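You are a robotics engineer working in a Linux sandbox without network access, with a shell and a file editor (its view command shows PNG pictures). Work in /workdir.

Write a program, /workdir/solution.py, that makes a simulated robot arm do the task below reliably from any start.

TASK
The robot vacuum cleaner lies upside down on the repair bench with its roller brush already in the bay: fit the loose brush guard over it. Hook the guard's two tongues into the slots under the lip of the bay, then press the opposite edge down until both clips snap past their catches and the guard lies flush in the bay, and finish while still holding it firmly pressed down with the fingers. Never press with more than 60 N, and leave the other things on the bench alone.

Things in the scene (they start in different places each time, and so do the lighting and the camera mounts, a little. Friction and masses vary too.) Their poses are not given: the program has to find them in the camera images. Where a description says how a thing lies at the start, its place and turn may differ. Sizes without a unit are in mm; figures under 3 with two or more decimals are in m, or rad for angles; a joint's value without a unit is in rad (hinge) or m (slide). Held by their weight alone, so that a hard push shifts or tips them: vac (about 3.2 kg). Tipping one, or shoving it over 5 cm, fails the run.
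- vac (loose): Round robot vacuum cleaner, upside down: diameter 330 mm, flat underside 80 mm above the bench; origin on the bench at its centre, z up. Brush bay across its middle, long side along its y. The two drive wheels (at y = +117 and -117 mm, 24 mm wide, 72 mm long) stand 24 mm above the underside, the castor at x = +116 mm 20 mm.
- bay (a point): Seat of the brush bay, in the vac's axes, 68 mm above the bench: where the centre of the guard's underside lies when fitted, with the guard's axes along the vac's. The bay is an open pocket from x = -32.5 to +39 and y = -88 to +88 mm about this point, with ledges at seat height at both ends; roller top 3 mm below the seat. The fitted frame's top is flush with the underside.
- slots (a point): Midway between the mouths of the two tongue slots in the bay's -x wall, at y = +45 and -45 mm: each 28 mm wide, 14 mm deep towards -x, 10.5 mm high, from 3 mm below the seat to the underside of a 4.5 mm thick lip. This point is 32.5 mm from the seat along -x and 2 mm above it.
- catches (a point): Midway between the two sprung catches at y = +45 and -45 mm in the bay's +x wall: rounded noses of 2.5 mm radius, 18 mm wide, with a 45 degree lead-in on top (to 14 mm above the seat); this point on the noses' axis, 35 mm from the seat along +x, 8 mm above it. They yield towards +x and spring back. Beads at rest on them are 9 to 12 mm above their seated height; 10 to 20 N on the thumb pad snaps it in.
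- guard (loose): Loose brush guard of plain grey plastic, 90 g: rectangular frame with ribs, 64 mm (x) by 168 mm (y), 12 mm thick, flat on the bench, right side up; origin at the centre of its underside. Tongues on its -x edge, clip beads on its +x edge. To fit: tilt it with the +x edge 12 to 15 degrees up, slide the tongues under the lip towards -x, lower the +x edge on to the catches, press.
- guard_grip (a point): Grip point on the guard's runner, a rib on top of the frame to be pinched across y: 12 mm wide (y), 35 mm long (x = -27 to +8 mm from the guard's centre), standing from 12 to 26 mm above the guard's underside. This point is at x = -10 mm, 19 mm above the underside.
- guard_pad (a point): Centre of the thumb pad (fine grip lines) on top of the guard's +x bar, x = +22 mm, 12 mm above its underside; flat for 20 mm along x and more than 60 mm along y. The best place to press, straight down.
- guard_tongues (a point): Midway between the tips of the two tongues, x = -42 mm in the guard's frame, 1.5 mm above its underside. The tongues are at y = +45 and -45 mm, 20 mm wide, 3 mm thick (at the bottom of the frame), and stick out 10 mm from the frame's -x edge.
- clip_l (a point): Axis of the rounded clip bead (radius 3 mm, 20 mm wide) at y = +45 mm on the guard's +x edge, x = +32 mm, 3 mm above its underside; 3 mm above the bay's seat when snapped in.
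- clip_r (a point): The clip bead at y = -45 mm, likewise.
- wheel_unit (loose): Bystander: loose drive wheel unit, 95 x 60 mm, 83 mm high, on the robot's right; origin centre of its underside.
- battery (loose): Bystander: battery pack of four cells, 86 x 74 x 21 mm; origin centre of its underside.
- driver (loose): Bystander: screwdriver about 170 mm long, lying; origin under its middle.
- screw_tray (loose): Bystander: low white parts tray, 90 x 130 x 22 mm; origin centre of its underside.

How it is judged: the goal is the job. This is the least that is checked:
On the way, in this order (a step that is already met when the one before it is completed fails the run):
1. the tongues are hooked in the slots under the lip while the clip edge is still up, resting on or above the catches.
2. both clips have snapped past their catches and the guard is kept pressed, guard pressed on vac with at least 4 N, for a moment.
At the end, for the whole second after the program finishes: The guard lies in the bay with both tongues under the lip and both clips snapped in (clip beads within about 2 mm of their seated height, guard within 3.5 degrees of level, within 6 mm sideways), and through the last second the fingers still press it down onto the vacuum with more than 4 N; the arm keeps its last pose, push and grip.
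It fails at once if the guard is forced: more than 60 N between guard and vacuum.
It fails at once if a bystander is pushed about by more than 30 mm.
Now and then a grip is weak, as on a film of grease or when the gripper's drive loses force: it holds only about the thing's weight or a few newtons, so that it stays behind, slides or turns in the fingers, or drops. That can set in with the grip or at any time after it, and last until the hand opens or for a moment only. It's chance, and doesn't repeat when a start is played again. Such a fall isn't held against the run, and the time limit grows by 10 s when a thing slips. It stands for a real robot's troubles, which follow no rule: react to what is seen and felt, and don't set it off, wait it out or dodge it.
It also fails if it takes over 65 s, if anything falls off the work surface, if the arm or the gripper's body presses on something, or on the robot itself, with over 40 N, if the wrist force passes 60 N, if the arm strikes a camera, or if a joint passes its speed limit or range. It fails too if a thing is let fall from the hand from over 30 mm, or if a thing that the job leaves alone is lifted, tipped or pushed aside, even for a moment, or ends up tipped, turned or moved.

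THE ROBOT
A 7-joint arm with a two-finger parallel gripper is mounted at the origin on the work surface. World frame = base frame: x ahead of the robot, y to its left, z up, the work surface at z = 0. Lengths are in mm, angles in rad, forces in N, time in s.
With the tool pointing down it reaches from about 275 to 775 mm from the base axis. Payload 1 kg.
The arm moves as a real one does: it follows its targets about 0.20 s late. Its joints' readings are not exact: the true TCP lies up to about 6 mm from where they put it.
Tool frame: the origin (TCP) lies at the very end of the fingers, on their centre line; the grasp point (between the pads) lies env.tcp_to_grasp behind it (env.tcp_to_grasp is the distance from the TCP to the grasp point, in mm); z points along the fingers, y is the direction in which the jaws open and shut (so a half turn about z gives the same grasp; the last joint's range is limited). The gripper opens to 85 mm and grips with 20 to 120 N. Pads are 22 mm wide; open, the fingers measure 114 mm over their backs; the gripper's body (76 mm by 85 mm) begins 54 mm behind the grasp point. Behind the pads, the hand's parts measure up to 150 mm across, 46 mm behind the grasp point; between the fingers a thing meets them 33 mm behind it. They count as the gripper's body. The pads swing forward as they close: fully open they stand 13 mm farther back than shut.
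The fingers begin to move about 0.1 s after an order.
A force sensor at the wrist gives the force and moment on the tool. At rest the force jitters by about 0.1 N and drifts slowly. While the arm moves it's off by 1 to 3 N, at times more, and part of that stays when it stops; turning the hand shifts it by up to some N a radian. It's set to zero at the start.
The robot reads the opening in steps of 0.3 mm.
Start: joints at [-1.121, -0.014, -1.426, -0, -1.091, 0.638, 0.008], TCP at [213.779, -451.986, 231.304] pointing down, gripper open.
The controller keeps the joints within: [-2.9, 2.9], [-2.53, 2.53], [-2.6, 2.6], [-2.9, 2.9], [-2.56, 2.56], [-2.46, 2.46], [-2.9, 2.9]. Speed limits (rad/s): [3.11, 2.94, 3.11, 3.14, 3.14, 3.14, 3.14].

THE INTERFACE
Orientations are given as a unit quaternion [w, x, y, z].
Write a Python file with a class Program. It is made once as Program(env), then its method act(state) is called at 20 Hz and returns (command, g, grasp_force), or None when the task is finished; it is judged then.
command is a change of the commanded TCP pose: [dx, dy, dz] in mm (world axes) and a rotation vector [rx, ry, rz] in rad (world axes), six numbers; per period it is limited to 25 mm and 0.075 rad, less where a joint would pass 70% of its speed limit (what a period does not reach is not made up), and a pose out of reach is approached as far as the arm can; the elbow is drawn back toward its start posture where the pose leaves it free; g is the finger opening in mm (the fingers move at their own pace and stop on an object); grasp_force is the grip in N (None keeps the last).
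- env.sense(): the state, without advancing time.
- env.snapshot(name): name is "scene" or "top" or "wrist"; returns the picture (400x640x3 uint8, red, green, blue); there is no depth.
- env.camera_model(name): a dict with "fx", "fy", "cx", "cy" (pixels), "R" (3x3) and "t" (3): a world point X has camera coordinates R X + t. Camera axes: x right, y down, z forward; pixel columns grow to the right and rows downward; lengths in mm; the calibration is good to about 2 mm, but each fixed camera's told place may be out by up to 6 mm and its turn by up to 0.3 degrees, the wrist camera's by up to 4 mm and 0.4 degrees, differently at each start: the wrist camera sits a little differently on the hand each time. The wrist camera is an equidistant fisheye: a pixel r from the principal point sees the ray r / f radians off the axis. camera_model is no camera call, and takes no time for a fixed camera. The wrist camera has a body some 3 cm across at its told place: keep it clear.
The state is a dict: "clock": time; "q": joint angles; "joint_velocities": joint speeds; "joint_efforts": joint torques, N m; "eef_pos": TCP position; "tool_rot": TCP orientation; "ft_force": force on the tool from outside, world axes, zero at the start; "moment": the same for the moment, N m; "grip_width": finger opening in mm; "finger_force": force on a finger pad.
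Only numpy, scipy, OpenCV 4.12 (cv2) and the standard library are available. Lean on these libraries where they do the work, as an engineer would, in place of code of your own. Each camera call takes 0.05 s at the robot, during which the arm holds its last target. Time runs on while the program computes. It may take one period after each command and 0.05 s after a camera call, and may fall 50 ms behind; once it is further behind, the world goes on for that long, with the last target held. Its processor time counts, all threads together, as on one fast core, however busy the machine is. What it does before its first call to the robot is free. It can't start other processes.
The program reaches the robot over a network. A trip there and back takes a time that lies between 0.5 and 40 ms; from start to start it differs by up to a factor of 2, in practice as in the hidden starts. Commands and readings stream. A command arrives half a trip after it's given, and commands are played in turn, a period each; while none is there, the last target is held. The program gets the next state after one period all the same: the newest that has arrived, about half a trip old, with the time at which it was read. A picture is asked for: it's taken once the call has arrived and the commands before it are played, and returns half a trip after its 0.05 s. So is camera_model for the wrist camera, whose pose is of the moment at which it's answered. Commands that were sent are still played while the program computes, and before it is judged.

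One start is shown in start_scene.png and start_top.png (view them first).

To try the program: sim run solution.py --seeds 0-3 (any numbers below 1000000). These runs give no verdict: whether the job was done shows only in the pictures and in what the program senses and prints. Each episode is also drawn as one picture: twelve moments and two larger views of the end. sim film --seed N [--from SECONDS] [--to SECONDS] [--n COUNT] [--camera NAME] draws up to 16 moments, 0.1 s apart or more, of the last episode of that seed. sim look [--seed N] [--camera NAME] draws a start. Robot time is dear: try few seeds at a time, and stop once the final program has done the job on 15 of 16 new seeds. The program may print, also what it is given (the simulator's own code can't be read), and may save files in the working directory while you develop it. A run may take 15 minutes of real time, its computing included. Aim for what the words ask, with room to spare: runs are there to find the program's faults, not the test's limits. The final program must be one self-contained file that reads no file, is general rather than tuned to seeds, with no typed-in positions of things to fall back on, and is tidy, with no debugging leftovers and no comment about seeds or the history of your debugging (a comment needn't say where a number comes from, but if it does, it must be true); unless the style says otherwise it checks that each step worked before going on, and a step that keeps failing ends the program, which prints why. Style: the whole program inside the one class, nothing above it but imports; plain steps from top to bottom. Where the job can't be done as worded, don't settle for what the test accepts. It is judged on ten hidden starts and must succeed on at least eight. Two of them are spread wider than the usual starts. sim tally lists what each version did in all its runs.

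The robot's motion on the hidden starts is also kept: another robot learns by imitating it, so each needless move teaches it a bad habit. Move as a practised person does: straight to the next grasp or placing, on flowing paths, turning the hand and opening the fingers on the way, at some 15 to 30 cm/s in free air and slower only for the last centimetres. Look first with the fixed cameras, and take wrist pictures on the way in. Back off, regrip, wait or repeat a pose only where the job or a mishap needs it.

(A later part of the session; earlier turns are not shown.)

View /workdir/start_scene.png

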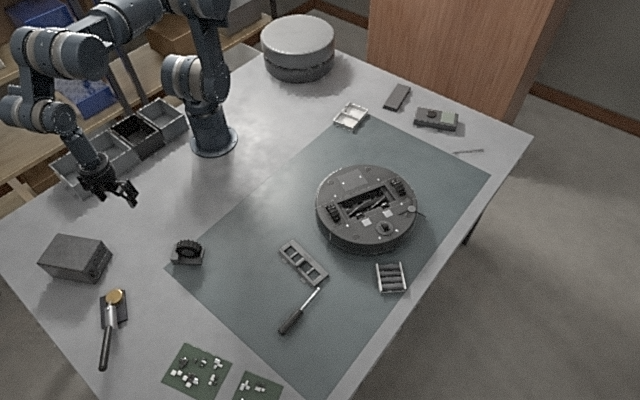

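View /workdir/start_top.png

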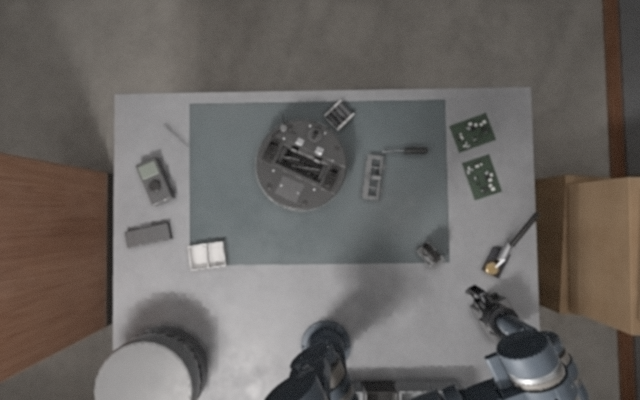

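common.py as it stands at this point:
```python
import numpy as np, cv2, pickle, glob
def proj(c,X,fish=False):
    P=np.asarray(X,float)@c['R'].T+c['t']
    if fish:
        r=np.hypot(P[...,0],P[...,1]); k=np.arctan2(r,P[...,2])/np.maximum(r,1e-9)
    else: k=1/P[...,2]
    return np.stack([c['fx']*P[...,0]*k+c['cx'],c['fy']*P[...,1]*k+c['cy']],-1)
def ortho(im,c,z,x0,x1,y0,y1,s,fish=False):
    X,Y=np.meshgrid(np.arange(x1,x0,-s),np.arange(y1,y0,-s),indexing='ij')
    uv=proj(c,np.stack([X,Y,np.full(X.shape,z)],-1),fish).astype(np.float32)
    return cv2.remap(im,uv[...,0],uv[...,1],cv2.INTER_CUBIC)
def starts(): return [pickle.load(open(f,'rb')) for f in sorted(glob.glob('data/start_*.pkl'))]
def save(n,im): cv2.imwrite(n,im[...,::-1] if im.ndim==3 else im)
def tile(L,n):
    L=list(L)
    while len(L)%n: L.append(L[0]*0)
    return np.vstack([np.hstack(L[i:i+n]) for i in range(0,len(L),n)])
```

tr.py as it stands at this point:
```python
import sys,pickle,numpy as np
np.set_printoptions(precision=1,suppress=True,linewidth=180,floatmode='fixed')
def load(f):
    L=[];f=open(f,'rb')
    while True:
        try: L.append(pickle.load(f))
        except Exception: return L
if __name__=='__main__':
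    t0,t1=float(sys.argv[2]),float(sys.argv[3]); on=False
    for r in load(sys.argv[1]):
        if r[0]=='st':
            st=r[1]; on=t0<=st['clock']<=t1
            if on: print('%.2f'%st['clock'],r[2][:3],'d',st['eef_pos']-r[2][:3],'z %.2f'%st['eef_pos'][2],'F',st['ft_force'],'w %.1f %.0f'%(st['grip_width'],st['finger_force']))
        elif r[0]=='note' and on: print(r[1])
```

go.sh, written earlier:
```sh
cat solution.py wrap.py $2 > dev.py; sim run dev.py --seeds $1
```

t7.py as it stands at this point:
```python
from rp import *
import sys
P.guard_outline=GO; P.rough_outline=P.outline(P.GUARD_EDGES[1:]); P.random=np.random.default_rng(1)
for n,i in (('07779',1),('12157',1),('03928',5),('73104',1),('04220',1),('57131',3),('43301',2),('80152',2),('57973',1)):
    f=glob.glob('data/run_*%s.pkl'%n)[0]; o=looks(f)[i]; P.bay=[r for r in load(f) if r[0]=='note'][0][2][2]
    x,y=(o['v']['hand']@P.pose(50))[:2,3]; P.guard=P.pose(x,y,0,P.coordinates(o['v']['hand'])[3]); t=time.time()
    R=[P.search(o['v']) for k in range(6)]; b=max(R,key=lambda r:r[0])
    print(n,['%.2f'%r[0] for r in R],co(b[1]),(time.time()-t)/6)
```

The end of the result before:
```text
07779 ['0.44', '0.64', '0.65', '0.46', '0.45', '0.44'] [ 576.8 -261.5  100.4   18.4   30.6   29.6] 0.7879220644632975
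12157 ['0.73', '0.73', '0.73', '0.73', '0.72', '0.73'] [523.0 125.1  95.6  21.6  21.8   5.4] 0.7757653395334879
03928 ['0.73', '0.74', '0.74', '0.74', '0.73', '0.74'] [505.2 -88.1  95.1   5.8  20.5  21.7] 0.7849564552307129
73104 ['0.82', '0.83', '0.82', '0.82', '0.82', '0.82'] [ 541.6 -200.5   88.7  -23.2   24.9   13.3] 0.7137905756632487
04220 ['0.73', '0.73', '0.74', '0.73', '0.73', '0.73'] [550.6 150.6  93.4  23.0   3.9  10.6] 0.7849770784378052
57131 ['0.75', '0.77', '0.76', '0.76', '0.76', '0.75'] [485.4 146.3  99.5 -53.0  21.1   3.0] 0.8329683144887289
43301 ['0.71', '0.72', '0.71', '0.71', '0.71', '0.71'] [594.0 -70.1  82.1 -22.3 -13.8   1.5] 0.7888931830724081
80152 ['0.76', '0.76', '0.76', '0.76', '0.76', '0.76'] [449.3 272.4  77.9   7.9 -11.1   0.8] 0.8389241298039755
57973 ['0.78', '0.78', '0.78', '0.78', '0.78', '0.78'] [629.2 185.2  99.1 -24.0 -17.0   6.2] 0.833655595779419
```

```bash
cd /workdir; cp solution.py sol_v2.py; cat > solution.py <<'E'
import cv2
import numpy as np
from scipy.spatial.transform import Rotation


class Program:
    """Fits the brush guard: pinch its runner, hook the tongues, let go, press the thumb pad.

    Poses are 4x4 matrices in mm. The "hand" frame is the tool frame turned over so that z
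    points up: its axes are those of a guard that is held properly. The "bay" frame has its
    origin at the seat. The guard's "heel" is the bottom edge that carries the tongues.
    The steps are generators that yield one command per period.
    """

    class Mishap(Exception):
        """A step did not work; the text says why."""

    PERIOD = 0.05
    ATTEMPTS = 7

    SEAT_Z = 68.0
    FRAME = 12.0                    # thickness of the guard, and depth of the bay
    HEEL = 32.0                     # from the guard's centre to its heel
    GRIP = (-5.0, 0.0, 15.0)        # fingertips on the runner, towards the guard's centre
    PAD = (21.0, 0.0, 12.0)
    BEADS = np.array([(32.0, 45.0, 3.0), (32.0, -45.0, 3.0)])
    ENTRY_X = -19.0                 # heel position in the bay at which the tongues pass the lip
    HOOK_TILT = np.radians(14.0)
    REST_TILT = np.radians(9.0)     # beads just over the catches
    TRAVEL_Z = 148.0                # fingertip height at which the guard clears the wheels

    LAST_JOINT = 2.86
    WIDE, NARROW = 40.0, 22.0       # finger openings
    GRIP_FORCE = 40.0
    BLOCKED_FORCE = 30.0
    PRESS_FORCES = (22.0, 32.0)     # the second only if the first does not snap the clips in
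    PRESS_LIMIT = 46.0

    # Looks from above: patches (x0, x1, y0, y1, shade), mirrored in y.
    GUARD_LOOK = [(-28, 32, 0, 84, 0.5), (-19, 12, 6, 35, -1), (-19, 12, 41, 70, -1),
                  (-42, -32, 35, 55, 0.3)]
    BAY_LOOK = [(-32, 39, 0, 88, -0.5), (-32, 39, 0, 70, -1), (-34, 34, 103, 133, -1),
                (39, 53, 31, 59, -0.8), (62, 85, 26, 50, 2), (57, 64, 93, 101, 2),
                (-132, -63, 0, 42, 0.5), (104, 130, 0, 9, -1)]

    # Edges on the top faces: (x0, y0, x1, y1), the light side on the left, mirrored in y.
    # Of the vacuum only what shows past a held guard: contact plates, catch pockets, screws.
    CLIP_EDGE = [(32, 0, 32, 82)]
    GUARD_EDGES = [(30, 84.1, -26, 84.1), (-28, 82, -28, 12), (12.4, 68, 12.4, 43),
                   (12.4, 33, 12.4, 10), (-19, 43, -19, 68), (-19, 10, -19, 33),
                   (-17, 70, 10, 70), (10, 41.2, -17, 41.2), (-17, 34.6, 10, 34.6)]
    BAY_EDGES = [(84.8, 27, 84.8, 49), (84, 50.4, 63, 50.4), (62, 49, 62, 27),
                 (63, 25.9, 84, 25.9), (53, 57, 53, 33), (44, 58.9, 51, 58.9),
                 (51, 31.3, 44, 31.3)]
    BAY_SCREWS = [(60.4, 96.8), (141.3, 30.3)]

    CIRCLE = np.radians(np.arange(0, 360, 6))       # turns tried in a match
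    NEARBY = np.radians([-3, 0, 3])
    LEVEL = (5, 5, 5, 0.05, 0.004, 0.004)           # how far the start of a fit may be off
    LOOSE = (5, 5, 8, 0.05, 0.15, 0.1)
    FAIR_FIT, GOOD_FIT, SURE_FIT, CLEAR_FIT = 0.5, 0.6, 0.68, 0.8   # shares found on an edge

    def __init__(self, env):
        self.env = env
        self.guard_outline = self.outline(self.CLIP_EDGE + self.GUARD_EDGES)
        self.rough_outline = self.outline(self.GUARD_EDGES)
        self.bay_outline = self.outline(self.BAY_EDGES, self.BAY_SCREWS)
        self.random = np.random.default_rng(0)
        self.bay = self.guard = None
        self.held = None                # pose of the guard in the hand, while it is held
        self.may_keep_grip = True       # one failed hooking is repeated without a new grip
        self.opening = self.WIDE
        self.strokes = []
        self.force_limit = self.BLOCKED_FORCE
        self.rest_force = np.zeros(3)
        self.steps = self.job()

    def act(self, state):
        self.state = state
        return next(self.steps, None)

    # ------------------------------------------------------------------ the job

    def job(self):
        self.home = self.hand(self.state)
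        self.command = self.goal = self.coordinates(self.home)
        model = self.env.camera_model("wrist")
        self.mount = dict(model, T=self.extrinsics(model) @ self.home)
        presses = 0
        for attempt in range(self.ATTEMPTS):
            try:
                if self.guard is None:
                    self.survey()
                else:
                    yield from self.recover()
                if self.held is None and (presses > 1 or not self.hooked()):
                    yield from self.pick()
                    yield from self.carry()
                if self.held is not None:
                    yield from self.hook()
                presses += 1
                yield from self.press()
                print(f"Fitted: beads {self.bead_heights().round(1)} mm from their seated height,"
                      f" held down with {self.force()[2]:.0f} N.")
                return
            except self.Mishap as why:
                print(f"Attempt {attempt + 1}: {why}.")
        print("Giving up: the guard could not be fitted.")

    def survey(self):
        """Finds the bay, and the guard on the bench, in the top picture."""
        model = self.env.camera_model("top")
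        view = dict(model, T=self.extrinsics(model), fisheye=False, image=self.picture("top"))
        workspace, reach = self.pose(520), 440
        fine = np.radians(np.arange(-4, 5))
        if self.bay is None:
            box, around = (-140, 140, 140), self.raised(workspace, self.SEAT_Z)
            _, bay = self.match(view, self.BAY_LOOK, box, around, reach, self.CIRCLE, 6)
            score, bay = self.match(view, self.BAY_LOOK, box, bay, 12, fine, 3)
            if score < 0.35:
                raise self.Mishap("the vacuum is not in the top picture")
            self.bay = bay
        box, both_ways = (-48, 44, 96), np.r_[fine, fine + np.pi]
        _, guard = self.match(view, self.GUARD_LOOK, box, workspace, reach, self.CIRCLE, 4)
        score, guard = self.match(view, self.GUARD_LOOK, box, guard, 12, both_ways, 2)
        if score < 0.6 or not self.possible(guard):
            raise self.Mishap("the guard is not on the bench in the top picture")
        self.guard = guard

    def pick(self):
        """Comes down over the runner, looks on the way in and pinches it."""
        self.opening = self.WIDE
        near = self.over_runner(58)
        self.move(self.raised(near, max(0, 130 - near[2, 3])))
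        yield from self.follow(ahead=0.45)
        self.move(near, 0.65)
        yield from self.follow(ahead=0.2)
        self.move(self.over_runner(30), 0.6)
        yield from self.pause(0.3)

        share, guard = self.measure_guard(self.wrist_view(), self.guard)
        turned_round = guard[:3, 0] @ self.guard[:3, 0] < 0
        if share < self.GOOD_FIT or turned_round or not self.possible(guard):
            raise self.Mishap("the guard does not lie as it was seen")
        self.guard = self.level(guard) if self.slope(guard) < np.radians(4) else guard
        self.move(self.over_runner(30), 0.35)
        self.move(self.over_runner(0), 0.55 if share > self.SURE_FIT else 1.6)
        yield from self.follow()
        yield from self.pause(0.1)

        self.opening = 0.0
        for _ in range(12):
            yield from self.tick()
            if self.state["finger_force"] > 5 and self.state["grip_width"] < 13.5:
                break
        if not 8 < self.state["grip_width"] < 15:
            raise self.Mishap("the fingers did not close on the runner")
        self.held = np.linalg.inv(self.pose(*self.GRIP))

    def carry(self):
        """Lifts the guard, turns and tilts it on the way, and brings it down over the bay."""
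        yield from self.back_out()
        self.rise_to(max(self.TRAVEL_Z, self.goal[2] + 30))
        yield from self.follow(ahead=0.45)
        over = self.in_bay(self.ENTRY_X, 28, self.HOOK_TILT)
        self.move(self.raised(over, self.TRAVEL_Z - over[2, 3]))
        yield from self.follow(ahead=0.35)
        self.move(over, 0.65)
        yield from self.follow(ahead=0.1)

    def hook(self):
        """Lowers the tongues into the bay, slides them under the lip, rests the clip edge."""
        self.rest_force = self.state["ft_force"]
        self.look_at_bay()
        self.check_grip()
        self.move(self.in_bay(self.ENTRY_X, 28, self.HOOK_TILT), 0.35)
        self.move(self.in_bay(self.ENTRY_X, 7, self.HOOK_TILT), 0.65)
        yield from self.follow()
        yield from self.pause(0.1)

        self.look_at_bay()
        self.check_grip()
        self.move(self.in_bay(self.ENTRY_X, 2.5, self.HOOK_TILT), 0.4)
        yield from self.follow(ahead=0.3)
        self.move(self.in_bay(-29.5, 2.5, self.HOOK_TILT), 0.7)
        yield from self.follow(ahead=0.2)
        self.move(self.in_bay(-30.5, 0, self.REST_TILT), 0.6)
        yield from self.follow()
        yield from self.pause(0.15)

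        self.look_at_bay()
        if not self.hooked():
            raise self.Mishap("the tongues did not go under the lip")

    def press(self):
        """Lets go, moves the fingertips on to the thumb pad and presses the clips home."""
        pad = self.pose(*self.placed(self.guard, self.PAD), self.coordinates(self.bay)[3])
        self.opening = self.NARROW
        if self.held is None:
            self.move(self.raised(pad, 35))
            yield from self.follow(ahead=0.2)
        else:
            self.held = None
            yield from self.tick()
        self.move(self.raised(pad, 8), 0.6)
        yield from self.follow()

        self.rest_force = self.state["ft_force"]
        self.look_at_bay()
        if not self.hooked():
            raise self.Mishap("the guard did not stay hooked when let go")

        self.force_limit = self.PRESS_LIMIT
        for force in self.PRESS_FORCES:
            yield from self.push(force, lowest=pad[2, 3] - 25)
            self.look_at_bay()
            if self.hooked() and self.bead_heights().max() < 3 and self.force()[2] > 10:
                return
        raise self.Mishap("the clips did not snap in")

    # ------------------------------------------------------------------ checks and targets

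    def look_at_bay(self):
        """Measures the bay and the guard in one picture, so that the camera's errors cancel."""
        view = self.wrist_view()
        _, bay = self.match(view, self.BAY_LOOK, (42, 100, 112), self.bay, 28, self.NEARBY, 2)
        share, bay = self.fit(view, self.bay_outline, self.level(bay), self.LEVEL, (8, 5, 3, 2, 2))
        if share < self.FAIR_FIT:
            raise self.Mishap("the bay is not where it was seen")
        self.bay = bay
        if self.held is None:
            share, guard = self.fit_guard(view, [self.guard, bay], enough=1.0)
        else:
            guesses = [view["hand"] @ self.pose(z=5, pitch=turn) @ self.raised(self.held, -5)
                       for turn in np.radians([0, 12, -12, 24, -24, 36])]
            share, guard = self.fit_guard(view, guesses, enough=self.SURE_FIT)
        if share < self.FAIR_FIT:
            self.may_keep_grip = False
            raise self.Mishap("the guard is not where it should be")
        self.guard = guard
        if self.held is not None:
            self.held = np.linalg.inv(view["hand"]) @ guard

    def heel(self):
        """Coordinates of the guard's heel in the bay."""
        return self.coordinates(np.linalg.inv(self.bay) @ self.guard @ self.pose(-self.HEEL))

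    def hooked(self):
        x, y, z, *angles = self.heel()
        yaw, pitch, roll = np.degrees(angles)
        return (-36 < x < -28 and abs(y) < 5.5 and abs(z) < 6
                and abs(yaw) < 3.5 and abs(roll) < 3.5 and -20 < pitch < 4)

    def bead_heights(self):
        return (self.placed(np.linalg.inv(self.bay) @ self.guard, self.BEADS) - self.BEADS)[:, 2]

    def grip_is_true(self, degrees):
        """Whether the guard has neither slid down in the fingers nor turned by that much."""
        fingertips = np.linalg.inv(self.held)[2, 3]
        return fingertips < 22 and self.slope(self.held) < np.radians(degrees)

    def check_grip(self):
        if not self.grip_is_true(9):
            raise self.Mishap("the guard has slipped in the fingers")

    def possible(self, guard):
        """Whether the guard could lie like that: not in the bench or the vacuum, nor in the air."""
        points = self.placed(guard, self.guard_outline[0])
        distances = np.linalg.norm(points[:, :2] - self.bay[:2, 3], axis=1)
        heights = points[:, 2] - np.where(distances < 145, self.SEAT_Z, 0)
        return -8 < heights.min() < 60 and self.slope(guard) < np.radians(50)

    def over_runner(self, height):
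        """Hand pose that far above the grip on the guard's runner."""
        return self.guard @ self.pose(z=height) @ self.pose(*self.GRIP)

    def in_bay(self, x, z, tilt):
        """Hand pose that puts the held guard's heel at x, z in the bay, its clip edge tilted up."""
        heel = self.level(self.bay) @ self.pose(x, 0, z, pitch=-tilt)
        return heel @ self.pose(self.HEEL) @ np.linalg.inv(self.held)

    # ------------------------------------------------------------------ after a mishap

    def recover(self):
        """Gets back to a guard held well over the bay, or to an open hand and a guard found."""
        yield from self.halt()
        if self.held is None:
            yield from self.find_guard()
        elif self.may_keep_grip and self.grip_is_true(4):
            self.may_keep_grip = False
            yield from self.carry()
            return
        else:
            yield from self.set_down()
        self.may_keep_grip = True

    def halt(self):
        """Stops the arm, and takes the load off if it is pushing against something."""
        self.strokes, self.goal = [], self.command
        self.force_limit = np.inf
        if np.linalg.norm(self.force()) > 15:
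            self.move(self.hand(self.state), 0.15)
            yield from self.follow()
            yield from self.pause(0.25)
        self.force_limit = self.BLOCKED_FORCE

    def back_out(self):
        """If the held guard is down in the bay, draws its tongues clear of the lip."""
        x, y, z = self.heel()[:3]
        if -38 < x < self.ENTRY_X and abs(y) < 8 and z < 7:
            self.move(self.in_bay(self.ENTRY_X + 1, 3, self.HOOK_TILT), 0.7)
            yield from self.follow()

    def set_down(self):
        """Lays the guard on the flat of the vacuum behind the bay, to take a new grip."""
        yield from self.back_out()
        clear = max(self.TRAVEL_Z - 15, self.goal[2])
        self.rise_to(clear)
        yield from self.follow(ahead=0.2)
        rest = self.level(self.bay) @ self.pose(-88, 0, self.FRAME) @ np.linalg.inv(self.held)
        self.move(self.raised(rest, clear - rest[2, 3]))
        yield from self.follow(ahead=0.25)
        self.move(self.raised(rest, 8))
        yield from self.follow()
        yield from self.push(8, lowest=rest[2, 3] - 15)
        self.held = None
        self.opening = self.WIDE
        yield from self.pause(0.15)

    def find_guard(self):
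        """Opens the hand, rises and looks for the guard around the place where it was last."""
        self.opening = self.WIDE
        if self.goal[2] < self.TRAVEL_Z - 20:
            yield from self.pause(0.15)
            self.rise_to(self.TRAVEL_Z)
            yield from self.follow(ahead=0.4)
        x, y = self.guard[:2, 3]
        self.move(self.pose(x, y, 180, self.goal[3]) @ self.pose(-50))
        yield from self.follow()
        yield from self.pause(0.15)

        view = self.wrist_view()
        _, guard = self.match(view, self.GUARD_LOOK, (-36, 40, 92), self.pose(x, y), 170,
                              self.CIRCLE, 4)
        share, guard = self.measure_guard(view, guard)
        found = share > self.CLEAR_FIT and self.possible(guard)
        for _ in range(4):
            if not found:
                share, guard = self.fit_guard(view, self.fallen_poses(view), enough=self.CLEAR_FIT)
                found = share > self.GOOD_FIT and self.possible(guard)
        if found:
            self.guard = self.level(guard) if self.slope(guard) < np.radians(7) else guard
        else:
            self.move(self.home)
            yield from self.follow()
            self.survey()

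    # ------------------------------------------------------------------ moving

    def move(self, target, duration=0.5):
        """Starts a smooth stroke to a hand pose; strokes that overlap add up to a curve."""
        goal = self.coordinates(target)
        goal[3] = self.reachable_yaw(goal)
        change = goal - self.goal
        swing = np.arctan2(goal[1], goal[0]) - np.arctan2(self.goal[1], self.goal[0])
        cruise = max(np.linalg.norm(change[:3]) / 300,      # mm/s
                     np.linalg.norm(change[3:]) / 1.3,      # rad/s of the hand
                     abs(change[3] - swing) / 1.7)          # rad/s of the last joint
        duration = max(duration, cruise + min(cruise, 0.45))
        speed = np.ones(int(np.ceil(duration / self.PERIOD)))
        ramp = np.sin(np.linspace(0, np.pi / 2, min(9, len(speed) // 2) + 2)[1:-1]) ** 2
        speed[:len(ramp)], speed[-len(ramp):] = ramp, ramp[::-1]
        self.strokes.append(list(np.outer(speed / speed.sum(), change)))
        self.goal = goal

    def rise_to(self, height):
        self.move(self.raised(self.pose(*self.goal), height - self.goal[2]))

    def push(self, force, lowest):
        """Moves straight down, slowing as the force builds up, until it is reached and stays."""
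        steady = 0
        while steady < 4:
            if self.goal[2] < lowest:
                raise self.Mishap("the fingers found nothing to press on")
            missing = force - self.force()[2]
            steady = 0 if missing > 2 else steady + 1
            if missing > 0:
                change = np.array([0, 0, -np.clip(0.8 * missing, 3, 16) * self.PERIOD, 0, 0, 0])
                self.strokes.append([change])
                self.goal = self.goal + change
            yield from self.tick()

    def follow(self, ahead=0.0):
        """Plays the strokes until they have only that much time left."""
        while max(map(len, self.strokes), default=0) > round(ahead / self.PERIOD):
            yield from self.tick()

    def pause(self, seconds):
        """Lets time pass; strokes that are under way go on."""
        for _ in range(round(seconds / self.PERIOD)):
            yield from self.tick()

    def tick(self):
        """Plays one period of the strokes, and watches the grip and the force."""
        before = self.within_reach(self.command)
        self.command = self.command + sum(stroke.pop(0) for stroke in self.strokes)
        self.strokes = [stroke for stroke in self.strokes if stroke]
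        after = self.within_reach(self.command)
        turn = Rotation.from_matrix(after[:3, :3] @ before[:3, :3].T).as_rotvec()
        yield np.r_[after[:3, 3] - before[:3, 3], turn], self.opening, self.GRIP_FORCE
        if self.held is not None:
            if self.state["grip_width"] < 7:
                self.held = None
                raise self.Mishap("the guard slipped out of the fingers")
            self.guard = self.hand(self.state) @ self.held
        if np.linalg.norm(self.force()) > self.force_limit:
            raise self.Mishap("the hand is blocked")

    def force(self):
        return self.state["ft_force"] - self.rest_force

    def reachable_yaw(self, goal):
        """The yaw within the last joint's range that is nearest to the one wanted.

        What is missing at the end of the range, the guard makes up as the fingers close on it.
        """
        bearing = np.arctan2(goal[1], goal[0])
        wanted = goal[3] + 2 * np.pi * np.array([-1, 0, 1])
        reached = np.clip(wanted, bearing - self.LAST_JOINT, bearing + self.LAST_JOINT)
        return reached[np.argmin(np.abs(wanted - reached) + 0.02 * np.abs(reached - self.goal[3]))]

    def within_reach(self, command):
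        """The pose of a command, kept to the ring that the arm can reach."""
        radius = np.hypot(*command[:2])
        return self.pose(*command[:2] * np.clip(radius, 285, 770) / radius, *command[2:])

    # ------------------------------------------------------------------ seeing

    def picture(self, name):
        """Logarithm of the brightness, so that contrasts depend little on the lighting."""
        grey = cv2.cvtColor(self.env.snapshot(name), cv2.COLOR_RGB2GRAY)
        return np.log(grey.astype(np.float32) + 20)

    def wrist_view(self):
        """A wrist picture with the pose of the hand one period before it came back."""
        before = self.env.sense()
        image = self.picture("wrist")
        self.state = self.env.sense()
        start, end = self.hand(before), self.hand(self.state)
        part = 1 - self.PERIOD / max(self.state["clock"] - before["clock"], self.PERIOD)
        hand = start @ self.pose(*part * self.coordinates(np.linalg.inv(start) @ end))
        return dict(self.mount, T=self.mount["T"] @ np.linalg.inv(hand), fisheye=True,
                    image=image, hand=hand, opening=self.state["grip_width"])

    def match(self, view, look, box, around, reach, yaws, cell):
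        """Best correlation of a look, cut to box (x0, x1, half width), near the pose around.

        The picture is rectified on to the top face of a thing at that pose, in cells of the
        given size. Returns the score and the pose.
        """
        def band(image):
            return (cv2.GaussianBlur(image, (0, 0), 3 / cell)
                    - cv2.GaussianBlur(image, (0, 0), 14 / cell))

        middle = (box[0] + box[1]) / 2
        rows, cols = int((box[1] - middle) // cell), int(box[2] // cell)
        radius = int(np.hypot(rows, cols)) + 1
        crop = np.s_[radius - rows:rows - radius, radius - cols:cols - radius]
        fine = (np.arange((2 * radius + 1) * 4) - 4 * radius - 1.5) * cell / 4
        x, y = np.meshgrid(fine + middle, np.abs(fine), indexing="ij", sparse=True)
        drawing = np.zeros((len(fine), len(fine)), np.float32)
        for x0, x1, y0, y1, shade in look:
            drawing[(x > x0) & (x < x1) & (y > y0) & (y < y1)] = shade
        drawing = cv2.resize(drawing, None, fx=0.25, fy=0.25, interpolation=cv2.INTER_AREA)
        template = band(drawing)[crop]

        n = int(reach / cell) + radius
        grid = np.moveaxis(np.mgrid[-n:n + 1, -n:n + 1, 0:1][..., 0], 0, -1) * cell
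        plane = around @ self.pose(middle, 0, self.FRAME)
        flat = band(self.sample(view["image"], self.project(view, self.placed(plane, grid))))
        best = (-1.0, around)
        for yaw in yaws:
            turn = cv2.getRotationMatrix2D((n, n), -np.degrees(yaw), 1)
            turned = cv2.warpAffine(flat, turn, flat.shape)[crop]
            _, score, _, (col, row) = cv2.minMaxLoc(
                cv2.matchTemplate(turned, template, cv2.TM_CCOEFF_NORMED))
            if score > best[0]:
                x, y = (np.array([row, col]) - n + radius) * cell
                best = (score, plane @ self.pose(yaw=yaw) @ self.pose(x - middle, y, -self.FRAME))
        return best

    def fit(self, view, outline, start, spread, reaches):
        """Pulls an outline on to the picture's edges; returns the share on an edge and the pose.

        spread is how far each of the six coordinates may be off at the start; reaches are the
        search distances in pixels, pass by pass.
        """
        def pixels_of(points, change):
            return self.project(view, self.placed(start @ self.pose(*change), points))

        image = cv2.GaussianBlur(view["image"], (0, 0), 0.7)
        prior, steps = np.diag(1 / np.square(spread)), np.diag([0.1] * 3 + [0.001] * 3)
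        change = np.zeros(6)
        for reach in reaches:
            seen = self.visible(view, self.placed(start @ self.pose(*change), outline[0]))
            if seen.sum() < 60:
                return 0.0, start
            points, normals = outline[0][seen], outline[1][seen]
            pixels = pixels_of(points, change)
            along = pixels_of(points + np.cross((0, 0, 1), normals), change) - pixels
            along /= np.linalg.norm(along, axis=1, keepdims=True)
            across = np.c_[-along[:, 1], along[:, 0]]
            miss, strength = self.nearest_edges(image, pixels, along, across, reach)
            jacobian = np.column_stack([((pixels_of(points, change + step) - pixels) * across).sum(1)
                                        / step.sum() for step in steps])
            update = np.zeros(6)
            for scale in (reach, reach / 2, reach / 4, reach / 4):
                weight = strength / (1 + ((miss - jacobian @ update) / scale) ** 2) ** 2
                weighted = jacobian.T * weight
                update = np.linalg.solve(weighted @ jacobian + prior,
                                         weighted @ miss - prior @ change)
            change = change + update
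        on_edge = np.abs(miss - jacobian @ update) < 0.8
        return np.mean(strength * on_edge), start @ self.pose(*change)

    def nearest_edges(self, image, pixels, along, across, reach):
        """For each pixel, the distance across to the likeliest edge and its strength, 0 to 1."""
        offsets = np.arange(-reach - 0.5, reach + 0.6, 0.25)
        line = pixels[:, None] + offsets[:, None] * across[:, None]
        profile = sum(self.sample(image, line + k * along[:, None]) for k in (-1, 0, 1)) / 3
        fall, offsets = profile[:, :-4] - profile[:, 4:], offsets[2:-2]
        fall = np.maximum(fall, -0.4 * fall)        # an edge from dark to light counts less
        peak = np.argmax(fall * np.exp(-0.5 * (offsets / reach) ** 2), axis=1)
        near = fall ** 4 * (np.abs(offsets - offsets[peak, None]) < 1.1) + 1e-12
        return (near * offsets).sum(1) / near.sum(1), np.clip((fall.max(1) - 0.015) / 0.04, 0, 1)

    def fit_guard(self, view, guesses, enough):
        """Fits the guard from one guess after the other until a fit is good enough.

        The wide search leaves out the clip edge, which is easily taken for the edge below it.
        """
        best = (-1.0, None)
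        for guess in guesses:
            _, rough = self.fit(view, self.rough_outline, guess, self.LOOSE, (14, 9, 5, 3))
            fits = [self.fit(view, self.guard_outline, start, self.LOOSE, (3, 2, 2))
                    for start in (guess, rough)]
            best = max(best, *fits, key=lambda found: found[0])
            if best[0] > enough:
                break
        return best

    def measure_guard(self, view, around):
        """Matches and fits the guard near a pose; in doubt also tipped and the other way round."""
        variants = [np.eye(4), self.pose(pitch=0.25), self.pose(pitch=-0.25), self.pose(yaw=np.pi)]
        guesses = (self.match(view, self.GUARD_LOOK, (-32, 40, 96), around @ variant, 32,
                              self.NEARBY, 2)[1] for variant in variants)
        return self.fit_guard(view, guesses, enough=self.CLEAR_FIT)

    def fallen_poses(self, view):
        """Likely poses of a guard that has fallen, maybe aslant, near where it was last.

        It is about as grey as the vacuum, so only the directions of edges are compared: many
        poses are drawn at random, and the best of them are improved by ever smaller steps.
        """
        gradient = [cv2.Sobel(view["image"], cv2.CV_32F, *axis) for axis in ((1, 0), (0, 1))]
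        field = (gradient[0] + 1j * gradient[1]) ** 2       # squared: either side may be light
        field = np.dstack([field.real, field.imag]) / (np.abs(field)[..., None] + 0.05)
        points, normals = (part[::4] for part in self.guard_outline)
        ends = np.r_[points, points + np.cross((0, 0, 2), normals)]

        def agreement(poses, blurred):
            turns = Rotation.from_euler("ZYX", poses[:, 3:]).as_matrix()
            placed = ends @ turns.transpose(0, 2, 1) + poses[:, None, :3]
            pixels, ahead = np.split(self.project(view, placed), 2, axis=1)
            along = ((ahead - pixels) @ (1, 1j)) ** 2
            return -np.mean((self.sample(blurred, pixels) @ (1, -1j) * along).real / abs(along), 1)

        x, y, _, yaw = self.coordinates(self.guard)[:4]
        poses = self.random.normal((x, y, 88, yaw, 0, 0), (30, 30, 8, 0.45, 0.28, 0.25), (30000, 6))
        beside = np.linalg.norm(poses[:, :2] - self.bay[:2, 3], axis=1) > 175
        poses[beside, 2] -= self.random.choice((88, 50), beside.sum())      # flat or leaning
        step = np.array([0.4, 0.4, 0.8, 0.007, 0.025, 0.012])
        for blur, keep, rounds in ((4, 800, 10), (2.5, 250, 14), (1.5, 80, 20)):
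            blurred = cv2.GaussianBlur(field, (0, 0), blur)
            scores = agreement(poses, blurred)
            order = np.argsort(-scores)[:keep]
            poses, scores = poses[order], scores[order]
            for _ in range(rounds):
                tries = self.random.normal(poses, step * blur)
                gains = agreement(tries, blurred) - scores
                poses[gains > 0], scores = tries[gains > 0], scores + np.maximum(gains, 0)
        return [self.pose(*pose) for pose in poses[np.argsort(-scores)[:6]]]

    def outline(self, edges, screws=()):
        """Points along the edges of a top face, with unit vectors from light to dark."""
        points, normals = [], []
        for x0, y0, x1, y1 in edges:
            length = np.hypot(x1 - x0, y1 - y0)
            for point in np.linspace((x0, y0), (x1, y1), int(length / 2.5) + 1):
                points.append(point)
                normals.append(((y1 - y0) / length, (x0 - x1) / length))
        for centre in screws:
            for angle in np.linspace(0, 2 * np.pi, 12, endpoint=False):
                normals.append((np.cos(angle), np.sin(angle)))
                points.append(centre + 3.8 * np.array(normals[-1]))
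        points = np.c_[points, np.full(len(points), self.FRAME)]
        normals = np.c_[normals, np.zeros(len(normals))]
        return np.r_[points, points * (1, -1, 1)], np.r_[normals, normals * (1, -1, 1)]

    def visible(self, view, points):
        """Which points are in the wrist picture and not behind the fingers or their links."""
        pixels = self.project(view, points)
        inside = np.all((pixels > 5) & (pixels < (635, 395)), axis=-1)
        eye = np.linalg.inv(self.mount["T"])[:3, 3]
        ray = self.placed(np.linalg.inv(view["hand"]), points) - eye
        x, y = (eye[:2] - ray[:, :2] * eye[2] / ray[:, 2:]).T       # at the fingertips' height
        beside = np.abs(y) - view["opening"] / 2
        return inside & (beside > np.select([x < -16, x < -8, x < 14], [85, 35, 20], -np.inf))

    def project(self, view, points):
        p = self.placed(view["T"], points)
        if view["fisheye"]:
            r = np.hypot(p[..., 0], p[..., 1]) + 1e-9
            scale = np.arctan2(r, p[..., 2]) / r
        else:
            scale = 1 / p[..., 2]
        return p[..., :2] * scale[..., None] * (view["fx"], view["fy"]) + (view["cx"], view["cy"])

    @staticmethod
    def sample(image, pixels):
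        return cv2.remap(image, pixels.astype(np.float32), None, cv2.INTER_LINEAR,
                         borderMode=cv2.BORDER_REPLICATE)

    # ------------------------------------------------------------------ geometry

    @staticmethod
    def pose(x=0.0, y=0.0, z=0.0, yaw=0.0, pitch=0.0, roll=0.0):
        T = np.eye(4)
        T[:3, :3] = Rotation.from_euler("ZYX", [yaw, pitch, roll]).as_matrix()
        T[:3, 3] = x, y, z
        return T

    @staticmethod
    def coordinates(T):
        """Inverse of pose()."""
        return np.r_[T[:3, 3], Rotation.from_matrix(T[:3, :3]).as_euler("ZYX")]

    @staticmethod
    def placed(T, points):
        return points @ T[:3, :3].T + T[:3, 3]

    @staticmethod
    def slope(T):
        return np.arccos(np.clip(T[2, 2], -1, 1))

    def raised(self, T, height):
        return self.pose(z=height) @ T

    def level(self, T):
        return self.pose(*self.coordinates(T)[:4])

    @staticmethod
    def hand(state):
        T = np.eye(4)
        T[:3, :3] = Rotation.from_quat(state["tool_rot"], scalar_first=True).as_matrix()
        T[:3, 3] = state["eef_pos"]
        return T @ np.diag([1.0, -1.0, -1.0, 1.0])

    @staticmethod
    def extrinsics(model):
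        T = np.eye(4)
        T[:3, :3], T[:3, 3] = model["R"], model["t"]
        return T
E
cat > jam.py <<'E'

Logged = Program
class Program(Logged):
    """Dev only: the first hooking is aimed 7 mm too high, so that the tongues hit the lip."""
    n=0
    def hook(s):
        s.n+=1; s.bad=s.n==1
        try: yield from Logged.hook(s)
        finally: s.bad=False
    def in_bay(s,x,z,t): return Logged.in_bay(s,x,z+(8 if getattr(s,'bad',0) and z<5 else 0),t)
E
cp drop.py d1.py; echo "DISTS=[205]" >> d1.py; cp drop.py d2.py; echo "DISTS=[120]" >> d2.py
F="grep -v -e drawn -e printed -e 'run$'"; sh go.sh 24 d1.py | eval $F; sh go.sh 25 d2.py | eval $F; sh go.sh 28-29 jam.py | eval $F
```

```text
seed 24: ran (18.45 s, 1.88 s of it while the program computed)
  peaks (forces smoothed over 0.04 s; joint_speed as a share of its limit): {'wrist_N': 32.0, 'joint_speed': 0.59}
    data/run_186814826.pkl
    6.11 INJECT 205 [520.4  53.6 154.7]
    Attempt 1: the guard slipped out of the fingers.
    Fitted: beads [-1.2 -1. ] mm from their seated height, held down with 30 N.
seed 25: ran (50.71 s, 19.97 s of it while the program computed)
  peaks (forces smoothed over 0.04 s; joint_speed as a share of its limit): {'wrist_N': 12.67, 'joint_speed': 0.28}
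    data/run_187115506.pkl
    6.86 INJECT 120 [ 541.7 -198.2  153.6]
    Attempt 1: the guard slipped out of the fingers.
    Attempt 2: the guard is not on the bench in the top picture.
    Attempt 3: the guard is not on the bench in the top picture.
    Attempt 4: the guard is not on the bench in the top picture.
    Attempt 5: the guard is not on the bench in the top picture.
    Attempt 6: the guard is not on the bench in the top picture.
    Attempt 7: the guard is not on the bench in the top picture.
    Giving up: the guard could not be fitted.
seed 28: ran (16.91 s, 0.14 s of it while the program computed)
  peaks (forces smoothed over 0.04 s; joint_speed as a share of its limit): {'wrist_N': 31.89, 'joint_speed': 0.45}
    data/run_188238144.pkl
    Attempt 1: the tongues did not go under the lip.
    Fitted: beads [-2.  -1.1] mm from their seated height, held down with 26 N.
seed 29: ran (15.96 s, 0.13 s of it while the program computed)
  peaks (forces smoothed over 0.04 s; joint_speed as a share of its limit): {'wrist_N': 28.79, 'joint_speed': 0.26}
    data/run_188238511.pkl
    Attempt 1: the tongues did not go under the lip.
    Fitted: beads [-1.3 -0.9] mm from their seated height, held down with 26 N.
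```

```bash
cd /workdir; cat > t8.py <<'E'
from common import *
from tr import load
import importlib,solution,time
src=open('solution.py').read()
class FE:
    def __init__(s,r): s.r=r; s.k=0
    def sense(s): s.k+=1; return s.r[3] if s.k==1 else s.r[4]
    def snapshot(s,n): return s.r[2]
def run(src,cases):
    g={}; exec(src,g); P=g['Program'](None)
    for n,i,bay in cases:
        L=load(glob.glob('data/run_*%s.pkl'%n)[0]); m=[r for r in L if r[0]=='model'][0][2]; pics=[r for r in L if r[0]=='pic']
        P.mount=dict(m,T=P.extrinsics(m)@P.hand(pics[0][3])); P.env=FE(pics[i+1]); v=P.wrist_view(); P.bay=P.pose(*bay,68)
        x,y=(v['hand']@P.pose(50))[:2,3]; P.guard=P.pose(x,y,0,P.coordinates(v['hand'])[3]); t=time.time()
        R=[P.fit_guard(v,P.fallen_poses(v),.8) for k in range(8)]; b=max(R,key=lambda r:r[0]); c=P.coordinates(b[1]); c[3:]*=57.3
        print(n,['%.2f'%r[0] for r in R],c.round(1),P.possible(b[1]),'%.2f'%((time.time()-t)/8))
C=[('15506',1,(569,-307)),('07779',1,(569,-307)),('80152',2,(437,269)),('03928',5,(488,-135))]
run(src,C)
run(src.replace("(x, y, 88, yaw, 0, 0), (30, 30, 8, 0.45, 0.28, 0.25)","(x, y, 92, yaw, 0, 0), (25, 25, 8, 0.4, 0.35, 0.32)"),C)
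E
OMP_NUM_THREADS=1 python3 t8.py
```

```text
15506 ['0.66', '0.84', '0.95', '0.66', '0.49', '0.70', '0.66', '0.42'] [ 563.9 -263.2   82.9  -11.0  -78.6   18.2] False 1.38
07779 ['0.93', '0.67', '0.65', '0.66', '0.66', '0.75', '0.69', '0.66'] [ 564.6 -268.3   83.1   42.9  -76.8  -34.7] False 1.38
80152 ['0.76', '0.76', '0.76', '0.76', '0.76', '0.76', '0.76', '0.76'] [449.3 272.4  77.9   7.9 -11.1   0.8] True 1.48
03928 ['0.73', '0.74', '0.74', '0.74', '0.74', '0.73', '0.74', '0.74'] [505.2 -88.1  95.2   5.8  20.5  21.7] True 1.47
15506 ['0.93', '0.66', '0.66', '0.70', '0.95', '0.99', '0.94', '0.66'] [ 560.4 -258.7   68.2  -27.7  -76.8   34.5] False 1.32
07779 ['0.94', '0.81', '0.92', '0.62', '0.97', '0.75', '0.91', '0.95'] [ 560.2 -251.9   71.4   17.8  -79.0  -10.2] False 1.24
80152 ['0.76', '0.76', '0.76', '0.76', '0.76', '0.76', '0.76', '0.94'] [466.9 272.7  90.2   8.3  86.7   0.3] False 1.41
03928 ['0.88', '0.73', '0.78', '0.74', '0.74', '0.74', '0.74', '0.73'] [ 490.8 -109.0   88.9  -19.7  -77.8   21.4] False 1.42
```

```bash
cd /workdir; python3 - <<'E'
s=open('solution.py').read()
def rep(a,b):
    global s
    assert s.count(a)==1,(a,s.count(a)); s=s.replace(a,b)
rep('''            return -np.mean((self.sample(blurred, pixels) @ (1, -1j) * along).real / abs(along), 1)
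''','''            parallel = -(self.sample(blurred, pixels) @ (1, -1j) * along).real / abs(along)
            return parallel.mean(1) * (turns[:, 2, 2] > np.cos(self.STEEPEST))
''')
rep("self.slope(guard) < np.radians(50)","self.slope(guard) < self.STEEPEST")
rep("    TRAVEL_Z =","    STEEPEST = np.radians(50.0)     # slope up to which a fallen guard is picked up\n    TRAVEL_Z =")
rep("(x, y, 88, yaw, 0, 0), (30, 30, 8, 0.45, 0.28, 0.25)","(x, y, 92, yaw, 0, 0), (27, 27, 8, 0.4, 0.33, 0.3)")
rep("choice((88, 50)","choice((92, 55)")
open('solution.py','w').write(s)
E
sed -i '$d' t8.py; sed -i "s/^C=\[/C=[('12157',1,(490,255)),('57131',3,(437,241)),('43301',2,(581,-70)),/" t8.py; OMP_NUM_THREADS=1 python3 t8.py;  sh go.sh 25 d2.py
```

```text
12157 ['0.73', '0.73', '0.73', '0.72', '0.73', '0.73', '0.73', '0.73'] [523.0 125.1  95.7  21.7  21.8   5.4] True 1.44
57131 ['0.76', '0.75', '0.76', '0.76', '0.75', '0.76', '0.76', '0.76'] [485.3 146.5 100.0 -52.7  20.1   3.4] True 1.44
43301 ['0.72', '0.72', '0.72', '0.72', '0.72', '0.73', '0.71', '0.71'] [594.0 -70.1  82.1 -22.3 -13.8   1.5] True 1.39
15506 ['0.68', '0.70', '0.67', '0.68', '0.69', '0.66', '0.69', '0.66'] [ 577.2 -260.8   97.4   19.1   33.8   28.6] False 1.40
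07779 ['0.66', '0.70', '0.66', '0.66', '0.66', '0.68', '0.68', '0.67'] [ 577.2 -260.7   96.1   18.1   33.5   27.3] False 1.39
80152 ['0.76', '0.76', '0.76', '0.76', '0.76', '0.76', '0.76', '0.76'] [449.3 272.4  77.9   7.9 -11.2   0.9] True 1.46
03928 ['0.74', '0.74', '0.74', '0.74', '0.74', '0.73', '0.73', '0.73'] [505.2 -88.1  95.2   5.8  20.6  21.8] True 1.44
seed 25: ran (50.32 s, 19.57 s of it while the program computed)
  peaks (forces smoothed over 0.04 s; joint_speed as a share of its limit): {'wrist_N': 12.65, 'joint_speed': 0.28}
  printed:
    data/run_190533647.pkl
    6.80 INJECT 120 [ 541.7 -198.2  153.6]
    Attempt 1: the guard slipped out of the fingers.
    Attempt 2: the guard is not on the bench in the top picture.
    Attempt 3: the guard is not on the bench in the top picture.
    Attempt 4: the guard is not on the bench in the top picture.
    Attempt 5: the guard is not on the bench in the top picture.
    Attempt 6: the guard is not on the bench in the top picture.
    Attempt 7: the guard is not on the bench in the top picture.
    Giving up: the guard could not be fitted.
seed 25 drawn, picture: /workdir/pics/film_53_25.png
1 run
```

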